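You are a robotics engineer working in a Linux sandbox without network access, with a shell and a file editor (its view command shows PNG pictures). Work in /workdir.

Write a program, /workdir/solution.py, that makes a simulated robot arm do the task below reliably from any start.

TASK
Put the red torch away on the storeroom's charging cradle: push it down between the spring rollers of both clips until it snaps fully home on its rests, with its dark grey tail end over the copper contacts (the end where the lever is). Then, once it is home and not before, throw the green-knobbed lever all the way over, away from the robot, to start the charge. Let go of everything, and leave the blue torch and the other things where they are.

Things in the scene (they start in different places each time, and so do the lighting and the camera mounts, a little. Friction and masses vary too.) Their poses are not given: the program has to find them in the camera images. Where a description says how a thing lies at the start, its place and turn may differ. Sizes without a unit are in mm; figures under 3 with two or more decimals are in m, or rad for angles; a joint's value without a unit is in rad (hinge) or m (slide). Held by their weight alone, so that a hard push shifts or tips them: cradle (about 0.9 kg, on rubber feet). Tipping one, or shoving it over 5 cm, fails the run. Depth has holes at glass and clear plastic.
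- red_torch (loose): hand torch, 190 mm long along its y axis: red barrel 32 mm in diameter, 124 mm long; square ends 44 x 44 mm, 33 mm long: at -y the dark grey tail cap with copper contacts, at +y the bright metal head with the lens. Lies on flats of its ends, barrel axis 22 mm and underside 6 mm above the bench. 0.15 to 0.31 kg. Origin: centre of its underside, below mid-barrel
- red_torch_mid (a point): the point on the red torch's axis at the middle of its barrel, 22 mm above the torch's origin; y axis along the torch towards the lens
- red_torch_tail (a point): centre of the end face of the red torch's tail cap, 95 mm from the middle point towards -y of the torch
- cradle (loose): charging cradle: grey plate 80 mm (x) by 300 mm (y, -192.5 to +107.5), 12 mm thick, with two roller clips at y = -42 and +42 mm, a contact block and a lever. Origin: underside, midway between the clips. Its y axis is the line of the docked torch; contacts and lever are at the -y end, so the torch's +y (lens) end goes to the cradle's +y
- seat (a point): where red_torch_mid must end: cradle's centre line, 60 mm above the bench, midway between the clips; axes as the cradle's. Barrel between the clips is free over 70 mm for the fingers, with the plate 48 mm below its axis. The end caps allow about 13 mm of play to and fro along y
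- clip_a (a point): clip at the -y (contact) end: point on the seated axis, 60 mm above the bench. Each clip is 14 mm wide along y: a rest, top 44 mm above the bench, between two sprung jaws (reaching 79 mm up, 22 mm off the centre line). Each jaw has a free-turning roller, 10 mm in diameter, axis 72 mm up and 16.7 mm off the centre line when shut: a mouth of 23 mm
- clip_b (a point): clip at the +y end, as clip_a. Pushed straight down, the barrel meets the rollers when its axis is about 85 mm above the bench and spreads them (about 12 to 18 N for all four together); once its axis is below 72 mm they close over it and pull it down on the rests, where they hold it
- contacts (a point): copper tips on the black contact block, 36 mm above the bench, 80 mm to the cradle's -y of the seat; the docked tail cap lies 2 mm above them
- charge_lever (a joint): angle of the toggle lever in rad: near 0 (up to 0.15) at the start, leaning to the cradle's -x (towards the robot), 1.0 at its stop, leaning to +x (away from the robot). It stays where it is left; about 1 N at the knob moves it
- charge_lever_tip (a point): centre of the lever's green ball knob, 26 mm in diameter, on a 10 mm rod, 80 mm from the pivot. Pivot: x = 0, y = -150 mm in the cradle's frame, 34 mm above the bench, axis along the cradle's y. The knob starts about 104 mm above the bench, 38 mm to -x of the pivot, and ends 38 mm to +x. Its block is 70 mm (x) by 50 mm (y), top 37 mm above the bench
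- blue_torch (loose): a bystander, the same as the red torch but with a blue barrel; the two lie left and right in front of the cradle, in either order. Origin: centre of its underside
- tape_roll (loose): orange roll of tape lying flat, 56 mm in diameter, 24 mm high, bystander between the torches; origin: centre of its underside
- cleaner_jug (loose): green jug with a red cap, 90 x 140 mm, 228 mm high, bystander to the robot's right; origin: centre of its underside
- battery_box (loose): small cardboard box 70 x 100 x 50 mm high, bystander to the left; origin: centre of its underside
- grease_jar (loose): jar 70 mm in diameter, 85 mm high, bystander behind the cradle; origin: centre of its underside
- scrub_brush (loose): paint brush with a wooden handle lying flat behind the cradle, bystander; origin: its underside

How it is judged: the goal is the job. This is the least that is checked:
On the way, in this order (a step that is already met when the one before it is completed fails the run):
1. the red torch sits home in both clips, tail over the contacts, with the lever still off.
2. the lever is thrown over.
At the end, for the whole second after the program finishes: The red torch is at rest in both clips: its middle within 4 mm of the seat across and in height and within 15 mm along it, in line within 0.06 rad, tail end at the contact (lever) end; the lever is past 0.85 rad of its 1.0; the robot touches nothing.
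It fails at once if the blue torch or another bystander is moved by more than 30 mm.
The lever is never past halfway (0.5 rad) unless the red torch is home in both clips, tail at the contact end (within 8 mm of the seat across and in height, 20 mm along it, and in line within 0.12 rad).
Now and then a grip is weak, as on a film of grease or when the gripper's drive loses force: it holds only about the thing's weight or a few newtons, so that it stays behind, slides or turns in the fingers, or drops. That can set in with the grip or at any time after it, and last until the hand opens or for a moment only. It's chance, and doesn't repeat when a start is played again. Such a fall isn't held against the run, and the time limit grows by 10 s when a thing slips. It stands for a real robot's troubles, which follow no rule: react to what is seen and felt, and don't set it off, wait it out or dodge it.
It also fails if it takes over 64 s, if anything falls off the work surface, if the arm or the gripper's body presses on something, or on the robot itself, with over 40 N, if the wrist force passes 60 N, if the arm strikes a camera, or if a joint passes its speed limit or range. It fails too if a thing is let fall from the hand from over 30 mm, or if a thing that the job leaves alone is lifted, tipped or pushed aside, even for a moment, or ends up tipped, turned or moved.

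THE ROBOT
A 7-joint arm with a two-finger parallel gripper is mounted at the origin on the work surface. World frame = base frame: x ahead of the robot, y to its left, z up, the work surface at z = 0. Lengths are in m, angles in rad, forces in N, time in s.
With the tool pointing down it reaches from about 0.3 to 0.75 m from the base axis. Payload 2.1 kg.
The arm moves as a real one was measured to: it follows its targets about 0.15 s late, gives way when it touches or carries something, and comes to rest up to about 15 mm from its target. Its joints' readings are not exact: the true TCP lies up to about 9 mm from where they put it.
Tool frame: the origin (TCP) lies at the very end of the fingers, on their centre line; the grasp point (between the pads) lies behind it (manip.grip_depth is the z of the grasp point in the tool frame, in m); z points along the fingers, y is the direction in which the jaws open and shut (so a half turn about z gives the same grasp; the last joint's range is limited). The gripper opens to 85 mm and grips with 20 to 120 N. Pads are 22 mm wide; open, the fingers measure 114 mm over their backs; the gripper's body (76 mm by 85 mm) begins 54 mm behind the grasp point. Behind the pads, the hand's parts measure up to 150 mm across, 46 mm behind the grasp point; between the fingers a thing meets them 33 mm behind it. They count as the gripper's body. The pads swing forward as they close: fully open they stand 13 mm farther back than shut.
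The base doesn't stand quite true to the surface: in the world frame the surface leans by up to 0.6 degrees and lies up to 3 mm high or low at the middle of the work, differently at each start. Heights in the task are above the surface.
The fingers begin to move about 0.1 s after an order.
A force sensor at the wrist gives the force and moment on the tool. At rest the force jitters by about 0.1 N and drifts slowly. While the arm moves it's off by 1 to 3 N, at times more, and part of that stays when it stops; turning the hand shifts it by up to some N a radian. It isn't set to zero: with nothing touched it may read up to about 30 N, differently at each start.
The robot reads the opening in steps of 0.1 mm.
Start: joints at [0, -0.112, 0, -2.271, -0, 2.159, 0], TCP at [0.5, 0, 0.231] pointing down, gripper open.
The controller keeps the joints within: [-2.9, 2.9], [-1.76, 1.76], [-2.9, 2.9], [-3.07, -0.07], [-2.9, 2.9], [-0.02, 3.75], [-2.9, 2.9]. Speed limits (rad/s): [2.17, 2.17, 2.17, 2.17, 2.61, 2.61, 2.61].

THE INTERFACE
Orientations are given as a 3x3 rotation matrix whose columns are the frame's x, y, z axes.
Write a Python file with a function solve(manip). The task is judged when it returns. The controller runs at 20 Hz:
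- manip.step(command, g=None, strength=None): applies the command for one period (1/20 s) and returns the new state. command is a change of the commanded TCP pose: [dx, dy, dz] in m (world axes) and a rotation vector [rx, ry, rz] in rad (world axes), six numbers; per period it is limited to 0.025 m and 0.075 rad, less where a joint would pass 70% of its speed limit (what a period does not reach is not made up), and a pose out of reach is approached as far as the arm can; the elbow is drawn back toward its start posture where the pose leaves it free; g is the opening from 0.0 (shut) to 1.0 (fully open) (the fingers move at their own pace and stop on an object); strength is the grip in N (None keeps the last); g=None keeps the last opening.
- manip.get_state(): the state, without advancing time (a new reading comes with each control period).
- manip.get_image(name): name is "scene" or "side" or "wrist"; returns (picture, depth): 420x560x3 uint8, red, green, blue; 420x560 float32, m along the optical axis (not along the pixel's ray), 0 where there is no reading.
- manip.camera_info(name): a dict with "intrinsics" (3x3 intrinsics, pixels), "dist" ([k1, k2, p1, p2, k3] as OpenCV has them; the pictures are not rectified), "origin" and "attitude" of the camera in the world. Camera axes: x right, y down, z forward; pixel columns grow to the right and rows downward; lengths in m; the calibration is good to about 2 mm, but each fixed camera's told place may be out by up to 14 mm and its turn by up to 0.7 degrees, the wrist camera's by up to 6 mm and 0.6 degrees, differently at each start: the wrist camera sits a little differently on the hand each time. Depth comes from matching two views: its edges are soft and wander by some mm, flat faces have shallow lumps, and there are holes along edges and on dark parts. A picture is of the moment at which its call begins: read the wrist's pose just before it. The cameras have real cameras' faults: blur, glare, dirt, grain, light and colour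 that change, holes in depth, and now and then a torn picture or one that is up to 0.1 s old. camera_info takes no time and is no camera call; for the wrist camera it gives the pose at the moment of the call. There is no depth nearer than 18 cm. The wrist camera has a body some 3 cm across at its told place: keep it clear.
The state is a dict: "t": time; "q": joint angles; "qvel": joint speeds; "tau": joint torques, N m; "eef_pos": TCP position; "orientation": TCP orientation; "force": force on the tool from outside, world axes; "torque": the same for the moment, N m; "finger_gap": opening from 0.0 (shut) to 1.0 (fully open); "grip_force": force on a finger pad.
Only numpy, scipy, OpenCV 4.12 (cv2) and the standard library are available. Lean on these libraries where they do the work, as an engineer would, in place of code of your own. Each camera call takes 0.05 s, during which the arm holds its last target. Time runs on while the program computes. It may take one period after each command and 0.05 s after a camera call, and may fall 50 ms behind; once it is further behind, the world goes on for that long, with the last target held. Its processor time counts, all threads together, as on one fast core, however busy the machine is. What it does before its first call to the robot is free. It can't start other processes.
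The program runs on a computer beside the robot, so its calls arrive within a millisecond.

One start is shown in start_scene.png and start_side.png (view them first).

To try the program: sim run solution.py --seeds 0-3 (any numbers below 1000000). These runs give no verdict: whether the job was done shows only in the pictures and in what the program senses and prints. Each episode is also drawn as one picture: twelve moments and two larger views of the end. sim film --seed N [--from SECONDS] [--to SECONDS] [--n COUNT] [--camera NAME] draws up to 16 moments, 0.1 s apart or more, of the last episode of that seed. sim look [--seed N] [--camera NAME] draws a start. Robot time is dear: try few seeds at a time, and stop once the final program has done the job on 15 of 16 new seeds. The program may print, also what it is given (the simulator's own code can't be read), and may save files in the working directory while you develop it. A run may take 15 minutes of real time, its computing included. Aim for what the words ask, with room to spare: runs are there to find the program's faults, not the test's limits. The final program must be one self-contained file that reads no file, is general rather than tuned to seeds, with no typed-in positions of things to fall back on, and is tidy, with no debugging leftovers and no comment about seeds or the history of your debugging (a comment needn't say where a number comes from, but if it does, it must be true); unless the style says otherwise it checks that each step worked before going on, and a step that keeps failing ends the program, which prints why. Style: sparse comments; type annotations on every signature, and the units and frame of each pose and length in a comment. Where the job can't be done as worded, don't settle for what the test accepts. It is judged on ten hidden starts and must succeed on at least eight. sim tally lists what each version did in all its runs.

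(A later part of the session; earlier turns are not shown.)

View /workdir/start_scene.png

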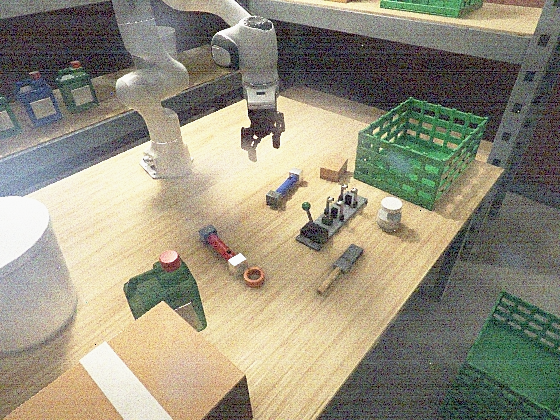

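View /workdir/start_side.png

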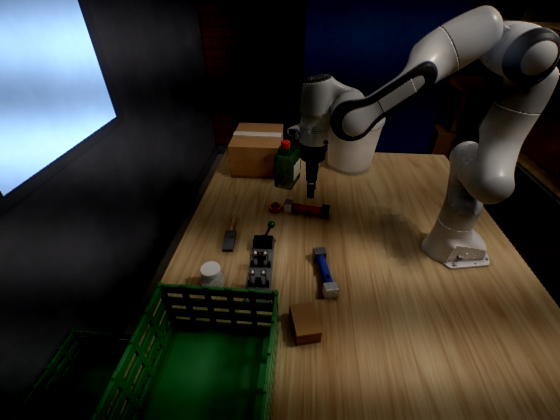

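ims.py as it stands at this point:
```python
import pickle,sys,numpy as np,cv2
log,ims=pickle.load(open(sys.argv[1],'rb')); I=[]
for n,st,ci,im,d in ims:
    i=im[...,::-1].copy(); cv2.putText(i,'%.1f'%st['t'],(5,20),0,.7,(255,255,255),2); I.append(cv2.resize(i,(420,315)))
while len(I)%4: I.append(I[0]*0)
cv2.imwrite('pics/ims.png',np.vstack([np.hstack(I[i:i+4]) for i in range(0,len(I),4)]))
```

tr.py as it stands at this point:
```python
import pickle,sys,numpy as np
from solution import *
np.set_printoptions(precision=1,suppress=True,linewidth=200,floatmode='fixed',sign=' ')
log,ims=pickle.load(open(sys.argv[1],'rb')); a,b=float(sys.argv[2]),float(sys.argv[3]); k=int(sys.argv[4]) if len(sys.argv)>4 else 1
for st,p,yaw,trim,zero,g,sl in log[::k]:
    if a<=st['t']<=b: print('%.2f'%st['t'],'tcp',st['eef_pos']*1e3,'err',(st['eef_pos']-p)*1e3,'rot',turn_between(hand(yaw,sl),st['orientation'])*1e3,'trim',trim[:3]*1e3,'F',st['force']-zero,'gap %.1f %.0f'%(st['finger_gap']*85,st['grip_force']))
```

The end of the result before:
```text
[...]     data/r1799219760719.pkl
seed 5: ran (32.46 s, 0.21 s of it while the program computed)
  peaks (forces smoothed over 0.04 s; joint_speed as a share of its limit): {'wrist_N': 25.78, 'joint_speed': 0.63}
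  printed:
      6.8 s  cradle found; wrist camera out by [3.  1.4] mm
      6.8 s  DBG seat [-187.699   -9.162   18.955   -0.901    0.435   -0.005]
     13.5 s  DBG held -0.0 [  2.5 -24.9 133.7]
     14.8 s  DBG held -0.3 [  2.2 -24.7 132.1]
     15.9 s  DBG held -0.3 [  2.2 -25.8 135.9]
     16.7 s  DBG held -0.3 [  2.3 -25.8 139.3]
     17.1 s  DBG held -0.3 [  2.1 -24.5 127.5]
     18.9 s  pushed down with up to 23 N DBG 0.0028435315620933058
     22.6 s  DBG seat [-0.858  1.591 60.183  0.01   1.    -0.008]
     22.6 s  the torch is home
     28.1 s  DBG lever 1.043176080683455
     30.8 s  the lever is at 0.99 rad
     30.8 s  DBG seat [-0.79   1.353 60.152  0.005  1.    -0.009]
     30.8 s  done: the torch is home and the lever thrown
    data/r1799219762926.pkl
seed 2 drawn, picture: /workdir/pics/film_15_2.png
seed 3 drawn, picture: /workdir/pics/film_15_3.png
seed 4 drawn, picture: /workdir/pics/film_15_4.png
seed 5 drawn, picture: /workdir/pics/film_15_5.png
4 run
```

```bash
cd /workdir; python3 ims.py data/r1799219776107.pkl; python3 tr.py data/r1799219776107.pkl 10.5 13.2 2; echo;python3 tr.py data/r1799219776107.pkl 19.4 22.8 2; echo; python3 tr.py data/r1799219776107.pkl 31.3 35.5 2
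```

View /workdir/pics/ims.png

```text
10.50 tcp [ 509.5 -145.9   62.8] err [-4.0  4.6  0.3] rot [15.9 -0.3 -9.9] trim [ 2.4  5.6  2.7] F [ -0.5  -2.3 -10.7] gap 56.0 0
10.60 tcp [ 510.5 -146.4   58.9] err [-3.0  4.2 -3.6] rot [ 14.4  -3.5 -10.2] trim [ 3.4  4.4  3.6] F [ -0.4  -2.2 -10.8] gap 56.0 0
10.70 tcp [ 511.9 -146.9   59.5] err [-1.6  3.7 -3.0] rot [ 13.2  -7.5 -10.2] trim [ 4.3  3.2  4.7] F [ 0.3 -1.4 -9.8] gap 56.0 0
10.80 tcp [ 513.8 -147.4   60.8] err [ 0.3  3.2 -1.7] rot [ 12.2 -10.9 -10.1] trim [ 4.6  2.1  5.5] F [-0.3 -2.4 -9.4] gap 56.0 0
10.90 tcp [ 515.5 -147.8   62.0] err [ 1.9  2.7 -0.5] rot [ 11.4 -13.8 -10.1] trim [ 4.4  1.2  5.9] F [-0.0 -2.5 -9.5] gap 56.0 0
11.00 tcp [ 516.3 -148.1   62.6] err [ 2.8  2.5  0.1] rot [ 10.9 -15.4  -9.8] trim [ 3.7  0.4  6.0] F [  0.1  -2.4 -10.1] gap 56.0 0
11.10 tcp [ 516.6 -148.2   62.8] err [ 3.1  2.4  0.3] rot [ 10.7 -15.9  -9.2] trim [ 2.8 -0.3  5.9] F [ -0.1  -2.4 -10.0] gap 56.0 0
11.20 tcp [ 516.5 -148.4   62.8] err [ 3.0  2.1  0.2] rot [  9.0 -15.3  -6.4] trim [ 1.9 -1.0  5.9] F [-0.0 -2.1 -9.6] gap 56.0 0
11.30 tcp [ 516.3 -149.0   62.8] err [ 2.8  1.5  0.2] rot [  5.9 -14.4  -2.1] trim [ 1.0 -1.6  5.8] F [-0.3 -2.1 -9.6] gap 56.0 0
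11.40 tcp [ 516.1 -149.9   62.8] err [ 2.6  0.6  1.4] rot [  2.7 -13.5   1.9] trim [ 0.2 -2.0  5.7] F [ 0.2 -0.3  0.0] gap 56.0 0
11.50 tcp [ 515.9 -150.7   62.8] err [ 2.3 -0.1  4.3] rot [  0.1 -12.7   5.1] trim [-0.5 -2.1  5.6] F [-0.2 -0.5 -0.1] gap 56.0 0
11.60 tcp [ 515.6 -151.1   62.5] err [ 2.1 -0.5  8.6] rot [ -1.4 -11.7   7.1] trim [-1.0 -2.1  5.4] F [-0.0 -0.2  0.2] gap 56.0 0
11.70 tcp [ 514.4 -150.8   60.2] err [ 0.9 -0.3 11.9] rot [-0.9 -7.3  8.3] trim [-1.3 -2.0  4.9] F [ 0.3 -0.1  0.3] gap 56.0 0
11.80 tcp [ 511.8 -150.2   55.0] err [-1.7  0.4 13.1] rot [ 1.4  2.1  8.7] trim [-1.4 -2.0  4.4] F [-0.1  0.2  0.9] gap 56.0 0
11.90 tcp [ 508.3 -149.2   48.0] err [-5.2  1.3 13.0] rot [  4.9  14.6   8.6] trim [-1.1 -2.1  3.9] F [-0.1 -0.2  0.5] gap 56.0 0
12.00 tcp [ 506.3 -148.7   40.8] err [-7.2  1.8 12.6] rot [  6.5  21.4   8.7] trim [-0.4 -2.2  3.6] F [ 0.3 -0.4  0.4] gap 56.0 0
12.10 tcp [ 506.1 -148.8   33.7] err [-7.4  1.7 11.9] rot [  6.2  21.8   8.6] trim [ 0.4 -2.4  3.4] F [ 0.1  0.2 -0.6] gap 56.0 0
12.20 tcp [ 507.0 -149.2   26.8] err [-6.6  1.4 10.7] rot [  5.2  20.0   8.7] trim [ 1.3 -2.6  3.1] F [ 0.3 -0.4 -0.1] gap 56.0 0
12.30 tcp [ 508.6 -149.8   20.7] err [-4.9  0.8  9.1] rot [  4.0  17.5   8.8] trim [ 2.2 -2.8  2.8] F [ 0.4 -0.1  0.0] gap 56.0 0
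12.40 tcp [ 510.6 -150.5   15.4] err [-2.9  0.1  6.8] rot [  2.7  14.9   8.9] trim [ 3.0 -2.9  2.5] F [ 0.1  0.2  0.1] gap 56.0 0
12.50 tcp [ 512.7 -151.2   11.2] err [-0.8 -0.6  3.7] rot [  1.6  12.0   8.8] trim [ 3.5 -2.9  2.2] F [ 0.4 -0.9 -0.7] gap 56.0 0
12.60 tcp [ 514.5 -151.8    8.6] err [ 0.9 -1.2  1.1] rot [ 0.5  9.1  8.8] trim [ 3.6 -2.7  1.8] F [-0.1 -0.6 -0.8] gap 56.0 0
12.70 tcp [ 515.4 -152.1    7.4] err [ 1.9 -1.5 -0.1] rot [-0.5  6.4  8.8] trim [ 3.2 -2.3  1.6] F [-0.0 -0.7  0.1] gap 56.0 0
12.80 tcp [ 516.0 -152.3    7.5] err [ 2.5 -1.7 -0.0] rot [-1.2  4.1  8.9] trim [ 3.2 -2.3  1.6] F [ 0.2  0.1  0.0] gap 56.0 0
12.90 tcp [ 516.3 -152.3    7.6] err [ 2.8 -1.7  0.1] rot [-1.4  3.1  9.0] trim [ 3.2 -2.3  1.6] F [-2.8  1.5  0.9] gap 42.9 1
13.00 tcp [ 516.9 -151.4    8.0] err [ 3.3 -0.9  0.5] rot [-1.2  2.1  9.6] trim [ 3.2 -2.3  1.6] F [-1.1  0.1 -1.6] gap 29.8 79
13.10 tcp [ 517.1 -151.6    7.9] err [ 3.6 -1.1  0.4] rot [-1.5  1.3  9.3] trim [ 3.2 -2.3  1.6] F [-0.7  0.7  2.3] gap 29.6 80

19.45 tcp [ 702.0   73.5   94.7] err [-1.0 -1.3 -3.1] rot [-11.0  10.5  -3.8] trim [ 4.4 -1.1  5.3] F [-2.1 -0.8 -3.8] gap 29.6 79
19.55 tcp [ 702.9   73.6   94.2] err [-0.1 -1.2 -3.6] rot [-11.3   7.5  -4.9] trim [ 4.7 -0.8  6.8] F [-2.5 -1.0 -2.4] gap 29.6 79
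19.65 tcp [ 704.0   73.8   94.6] err [ 1.1 -1.0 -3.2] rot [-10.7   3.3  -5.0] trim [ 4.6 -0.5  7.8] F [-2.3 -1.0 -2.8] gap 29.6 79
19.75 tcp [ 704.9   73.8   94.9] err [ 1.9 -1.0 -2.9] rot [-10.4   0.2  -5.0] trim [ 4.2 -0.2  8.7] F [-2.6 -1.1 -2.7] gap 29.6 79
19.85 tcp [ 705.4   73.8   95.0] err [ 2.5 -1.0 -2.8] rot [-10.2  -1.6  -5.0] trim [ 3.6  0.1  9.6] F [-2.6 -1.3 -2.8] gap 29.6 79
19.95 tcp [ 705.7   73.9   95.4] err [ 2.7 -0.9 -2.4] rot [-10.1  -2.5  -5.0] trim [  2.8   0.4  10.4] F [-2.1 -1.0 -3.1] gap 29.6 79
20.05 tcp [ 705.9   73.9   96.2] err [ 2.9 -0.9 -1.6] rot [-10.1  -3.6  -4.9] trim [  2.0   0.7  11.1] F [-2.5 -1.2 -2.8] gap 29.6 79
20.15 tcp [ 706.2   74.0   97.2] err [ 3.3 -0.8 -0.6] rot [-9.5 -5.0 -5.3] trim [  1.1   1.0  11.5] F [-2.4 -1.2 -3.2] gap 29.6 79
20.30 tcp [ 706.5   74.6   98.2] err [ 3.6 -0.2  0.5] rot [-6.9 -6.2 -7.1] trim [  0.1   1.2  11.6] F [-2.7 -1.2 -2.9] gap 29.6 79
20.40 tcp [ 706.4   74.8   98.3] err [ 3.5  0.0  0.5] rot [-5.4 -5.9 -8.2] trim [-1.0  1.3 11.5] F [-2.3 -0.9 -2.8] gap 29.6 79
20.50 tcp [ 705.9   75.0   97.9] err [ 3.0  0.2  3.6] rot [-4.1 -4.8 -9.3] trim [-2.0  1.3 11.4] F [ 0.2  0.3  0.1] gap 29.6 79
20.60 tcp [ 704.4   75.0   96.4] err [ 1.4  0.2  5.6] rot [ -3.4  -1.2 -10.4] trim [-2.6  1.2 11.4] F [ 0.5  0.4  0.3] gap 29.6 79
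20.70 tcp [ 701.8   74.7   93.6] err [-1.2 -0.1  6.3] rot [ -3.2   4.8 -10.0] trim [-2.7  1.2 11.3] F [ 0.5  0.7 -0.1] gap 29.6 79
20.80 tcp [ 699.8   74.5   90.7] err [-3.2 -0.4  6.9] rot [-2.8  7.7 -8.5] trim [-2.4  1.2 11.0] F [ 0.1  0.1  0.4] gap 29.6 79
20.90 tcp [ 698.7   74.3   88.0] err [-4.3 -0.5  7.7] rot [-2.1  7.7 -6.7] trim [-1.6  1.3 10.6] F [-0.3 -0.6  0.5] gap 29.6 79
21.00 tcp [ 697.9   74.1   85.5] err [-5.1 -0.7  8.7] rot [-1.5  6.4 -4.7] trim [-0.7  1.4 10.1] F [ 0.4  0.4  0.5] gap 29.6 79
21.10 tcp [ 697.3   74.1   82.9] err [-5.6 -0.7  9.6] rot [-0.7  4.8 -3.1] trim [ 0.4  1.6  9.3] F [ 0.4  0.7  0.5] gap 29.6 79
21.20 tcp [ 697.5   74.0   79.5] err [-5.5 -0.8  9.7] rot [ 0.0  3.2 -1.9] trim [ 1.6  1.7  8.4] F [-0.7  0.1  0.6] gap 29.6 79
21.30 tcp [ 699.8   74.0   76.4] err [-3.1 -0.8 10.1] rot [ 1.0 -4.6  0.2] trim [ 2.7  1.9  7.4] F [ 1.9  0.7  2.4] gap 29.6 79
21.40 tcp [ 701.8   73.8   73.8] err [-1.5 -1.0 11.0] rot [  1.6 -11.1   3.2] trim [ 3.0  2.0  6.9] F [-1.6 -0.6 10.4] gap 29.6 80
21.50 tcp [ 701.8   73.9   73.7] err [-1.3 -0.9 14.4] rot [  1.7 -11.0   5.8] trim [ 3.0  2.0  6.9] F [-2.2 -0.5 10.0] gap 29.6 80
21.60 tcp [ 701.7   73.9   73.5] err [-1.1 -0.9 17.7] rot [  1.7 -10.7   5.9] trim [ 3.0  2.0  6.9] F [-2.9 -0.7 12.9] gap 29.6 80
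21.70 tcp [ 701.6   73.8   73.3] err [-0.7 -1.1 21.0] rot [  1.8 -10.4   5.9] trim [ 3.0  2.0  6.9] F [-2.6 -0.9 15.5] gap 29.6 81
21.80 tcp [ 701.5   73.8   72.7] err [-0.5 -1.1 23.9] rot [  2.2 -10.0   5.2] trim [ 3.0  2.0  6.9] F [-1.3 -1.0 16.1] gap 29.6 81
21.90 tcp [ 702.0   73.7   71.0] err [-0.0 -1.2 25.7] rot [  3.3 -11.2   3.9] trim [ 3.0  2.0  6.9] F [-0.8 -1.5 16.2] gap 29.6 81
22.00 tcp [ 701.6   73.9   66.1] err [-0.4 -1.0 24.3] rot [ 4.2 -9.4  3.1] trim [ 3.0  2.0  6.9] F [ 0.8 -1.1 10.1] gap 29.6 80
22.10 tcp [ 700.5   74.2   54.7] err [-1.6 -0.7 16.4] rot [ 5.0 -5.7  2.9] trim [ 3.0  2.0  6.9] F [ 3.2 -0.1 -2.6] gap 29.6 79
22.20 tcp [ 700.7   74.3   48.2] err [-1.8 -0.5 11.6] rot [ 5.5 -5.3  2.9] trim [ 3.0  2.0  6.9] F [-1.6 -0.1  8.7] gap 29.6 84
22.30 tcp [ 700.7   74.4   48.2] err [-1.4 -0.4  9.4] rot [ 5.5 -5.4  3.3] trim [ 3.0  2.0  6.9] F [-1.4  0.2  8.8] gap 29.6 84
22.40 tcp [ 700.8   74.4   48.3] err [-0.6 -0.2  4.8] rot [ 5.5 -5.6  3.4] trim [ 3.0  2.0  6.9] F [-2.4 -0.1  6.9] gap 29.6 84
22.50 tcp [ 700.7   74.4   48.5] err [ 0.0  0.0  0.3] rot [ 5.9 -5.3  4.3] trim [ 3.0  2.0  6.9] F [-1.8 -0.1  2.7] gap 29.6 83
22.60 tcp [ 700.5   74.3   48.6] err [-0.2 -0.0  0.4] rot [ 7.1 -4.4  6.7] trim [ 3.0  2.0  6.9] F [-0.7  0.0 -0.4] gap 29.6 83
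22.70 tcp [ 700.5   74.4   48.6] err [-0.2  0.0  0.4] rot [ 8.2 -4.3  7.1] trim [ 3.0  2.0  6.9] F [-0.7  0.1 -0.2] gap 29.6 83
22.80 tcp [ 701.1   74.3   49.9] err [ 0.4 -0.1  1.7] rot [ 8.9 -6.0  5.9] trim [ 3.0  2.0  6.9] F [-0.3 -0.4  2.8] gap 42.9 0

31.30 tcp [601.5 -68.2  97.2] err [-10.6  -0.3  -1.2] rot [12.1 -3.1 13.9] trim [ 20.0   7.6  20.0] F [ 2.5  0.0  2.8] gap 0.0 0
31.40 tcp [601.5 -68.1  97.3] err [-10.5  -0.1  -1.2] rot [12.2 -3.2 11.0] trim [ 20.0   7.7  20.0] F [ 2.5  0.5  2.4] gap 0.0 0
31.50 tcp [601.6 -67.4  97.2] err [-10.5   0.6  -1.2] rot [12.2 -3.1  6.7] trim [ 20.0   7.7  20.0] F [ 2.4  0.3  2.6] gap 0.0 0
31.60 tcp [601.7 -66.3  97.3] err [-10.9   1.8  -1.2] rot [12.2 -3.1  2.3] trim [ 20.0   7.4  20.0] F [ 0.3 -0.2 -0.1] gap 0.0 0
31.70 tcp [602.0 -65.4  97.4] err [-13.9   3.0  -1.0] rot [12.2 -3.4 -1.4] trim [ 20.0   6.9  20.0] F [-0.4  0.3 -0.0] gap 0.0 0
31.80 tcp [604.8 -65.5  99.8] err [-16.0   3.5   1.4] rot [10.9 -8.2 -3.6] trim [ 20.0   6.3  20.0] F [ 0.1 -0.3  0.1] gap 0.0 0
31.90 tcp [608.4 -66.1 102.9] err [-16.7   3.3   4.5] rot [  8.8 -10.8  -4.9] trim [ 20.0   5.8  19.6] F [-0.3  0.1  0.6] gap 0.0 0
32.00 tcp [612.4 -66.8 104.0] err [-14.5   2.8   5.6] rot [  7.1 -10.8  -5.7] trim [ 20.0   5.4  18.7] F [-0.4  0.0  0.4] gap 0.0 0
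32.10 tcp [615.8 -67.4 102.7] err [-14.4   2.5   2.8] rot [ 5.8 -8.5 -5.6] trim [ 20.0   4.8  17.4] F [-0.3 -0.1  0.0] gap 0.0 0
32.20 tcp [618.4 -68.1 100.7] err [-15.0   2.2  -0.5] rot [ 4.4 -5.1 -5.0] trim [ 20.0   4.4  16.5] F [-0.4  0.5 -0.1] gap 0.0 0
32.30 tcp [621.7 -68.8 100.4] err [-15.0   1.9  -1.9] rot [ 2.8 -3.2 -4.2] trim [ 20.0   4.0  16.3] F [ 0.3  0.4  0.0] gap 0.0 0
32.40 tcp [625.3 -69.3 101.5] err [-14.8   1.7  -1.9] rot [ 1.8 -2.4 -3.5] trim [ 20.0   3.7  16.4] F [-0.2 -0.1 -0.1] gap 0.0 0
32.50 tcp [628.5 -69.8 103.0] err [-14.9   1.6  -1.2] rot [ 1.2 -1.3 -2.9] trim [ 20.0   3.5  16.4] F [-1.4 -0.1  0.4] gap 0.0 0
32.60 tcp [630.5 -70.1 104.1] err [-16.4   1.7  -0.8] rot [ 1.2  2.7 -2.5] trim [ 20.0   3.3  16.4] F [-1.7 -0.0  1.1] gap 0.0 1
32.70 tcp [633.1 -70.4 105.5] err [-17.2   1.7   0.0] rot [ 1.2  4.3 -2.3] trim [ 20.0   3.0  16.3] F [-2.2  0.5  1.7] gap 0.0 1
32.80 tcp [636.3 -70.8 106.8] err [-17.5   1.7   0.9] rot [ 1.1  4.1 -2.3] trim [ 20.0   2.8  16.1] F [-1.6  0.3  1.8] gap 0.0 1
32.90 tcp [639.7 -71.3 107.3] err [-17.6   1.6   1.2] rot [ 0.9  3.1 -2.4] trim [ 20.0   2.6  15.7] F [-1.7  0.5  0.8] gap 0.0 1
33.00 tcp [643.2 -71.9 106.9] err [-17.6   1.5   0.7] rot [ 0.6  2.2 -2.6] trim [ 20.0   2.4  15.4] F [-1.1  0.4  1.3] gap 0.0 1
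33.10 tcp [646.8 -72.4 106.3] err [-17.5   1.2   0.1] rot [ 0.2  1.4 -2.6] trim [ 20.0   2.2  15.3] F [-2.0  0.6  0.7] gap 0.0 1
33.20 tcp [650.4 -73.0 105.8] err [-17.4   1.1  -0.1] rot [-0.2  0.6 -2.6] trim [ 20.0   2.1  15.3] F [-1.0  0.1  0.6] gap 0.0 1
33.30 tcp [654.0 -73.5 105.6] err [-17.2   0.9   0.0] rot [-0.6 -0.1 -2.5] trim [ 20.0   2.0  15.3] F [-0.9  0.2  0.8] gap 0.0 0
33.40 tcp [657.6 -74.0 105.5] err [-17.1   0.9   0.4] rot [-0.9 -0.6 -2.4] trim [ 20.0   1.9  15.4] F [-1.2  0.3  0.8] gap 0.0 0
33.50 tcp [661.1 -74.4 105.2] err [-17.1   0.8   0.8] rot [-1.1 -0.8 -2.3] trim [ 20.0   1.8  15.5] F [-1.3  0.3  1.4] gap 0.0 0
33.60 tcp [664.5 -74.8 104.7] err [-17.1   0.8   1.1] rot [-1.2 -0.8 -2.3] trim [ 20.0   1.8  15.5] F [-1.0  0.5  1.3] gap 0.0 0
33.70 tcp [667.9 -75.2 103.9] err [-17.0   0.8   1.4] rot [-1.4 -0.7 -2.2] trim [ 20.0   1.7  15.5] F [-1.3  0.1  1.2] gap 0.0 0
33.80 tcp [671.3 -75.5 103.0] err [-17.0   0.8   1.5] rot [-1.4 -0.5 -2.1] trim [ 20.0   1.7  15.5] F [-0.7  0.3  1.3] gap 0.0 0
33.90 tcp [674.6 -75.9 101.8] err [-16.2   0.7   1.4] rot [-1.5 -0.4 -2.1] trim [ 20.0   1.6  15.6] F [-1.2 -0.1  0.8] gap 0.0 0
34.00 tcp [677.8 -76.3 100.6] err [-14.8   0.5   0.9] rot [-1.6 -0.2 -2.0] trim [ 20.0   1.6  15.6] F [-0.7 -0.2  0.7] gap 0.0 0
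34.10 tcp [680.2 -76.6  99.5] err [-14.1   0.4   0.5] rot [-1.6  0.4 -1.9] trim [ 20.0   1.6  15.7] F [-0.1  0.6  0.9] gap 0.0 0
34.20 tcp [682.1 -76.8  98.7] err [-13.9   0.4   0.5] rot [-1.6  0.8 -2.0] trim [ 20.0   1.5  15.9] F [-0.5  0.1  0.6] gap 0.0 0
34.30 tcp [683.9 -77.0  98.2] err [-13.8   0.3   0.9] rot [-1.7  0.8 -1.9] trim [ 20.0   1.5  16.1] F [-0.2  0.2  0.8] gap 0.0 0
34.40 tcp [685.6 -77.2  97.7] err [-13.8   0.3   1.3] rot [-1.8  0.8 -1.9] trim [ 20.0   1.5  16.1] F [-0.5  0.5  0.9] gap 0.0 0
34.50 tcp [687.2 -77.4  97.1] err [-13.9   0.3   1.7] rot [-1.9  0.7 -1.9] trim [ 20.0   1.5  16.1] F [-0.5  0.2  0.5] gap 0.0 0
34.60 tcp [688.8 -77.6  96.2] err [-13.9   0.3   1.7] rot [-1.9  0.7 -1.9] trim [ 20.0   1.5  16.0] F [-0.8  0.4  0.7] gap 0.0 0
34.70 tcp [690.4 -77.9  95.0] err [-13.9   0.2   1.6] rot [-1.9  0.6 -2.0] trim [ 20.0   1.5  16.0] F [-0.8  0.3  0.0] gap 0.0 0
34.80 tcp [692.0 -78.2  93.9] err [-13.9   0.0   1.5] rot [-2.0  0.6 -2.1] trim [ 20.0   1.5  16.0] F [-0.4 -0.1  0.8] gap 0.0 0
34.90 tcp [693.6 -78.4  92.8] err [-13.9  -0.0   1.5] rot [-2.1  0.4 -2.2] trim [ 20.0   1.6  16.0] F [-1.1 -0.1  0.5] gap 0.0 0
35.00 tcp [695.1 -78.7  91.7] err [-8.7 -0.5  0.3] rot [-2.2  0.2 -2.3] trim [ 20.0   1.7  16.0] F [-0.5  0.1  1.2] gap 0.0 0
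35.10 tcp [694.7 -78.8  91.1] err [-0.8 -1.1 -0.8] rot [-2.1  1.3 -2.6] trim [ 20.0   1.8  16.0] F [ 0.1  0.0  0.6] gap 0.0 0
35.20 tcp [692.7 -79.2  89.2] err [ 6.5 -2.0 -3.2] rot [-1.7  4.1 -3.5] trim [ 20.0   1.8  16.1] F [ 0.5  0.4  0.5] gap 0.0 0
35.30 tcp [687.2 -79.4  86.5] err [ 7.5 -2.5 -6.2] rot [-1.5  7.4 -4.4] trim [ 20.0   1.9  16.4] F [ 0.3  0.2 -0.5] gap 0.0 0
35.40 tcp [680.1 -79.2  86.2] err [ 1.4 -2.4 -7.7] rot [-1.7  9.2 -4.8] trim [ 20.0   2.2  17.2] F [-0.6  0.5  0.2] gap 0.0 0
35.50 tcp [674.5 -78.7  89.1] err [ -4.2  -1.9 -12.3] rot [-1.8 10.5 -4.8] trim [ 20.0   2.7  18.6] F [-0.7  0.7 -0.9] gap 0.0 0
```

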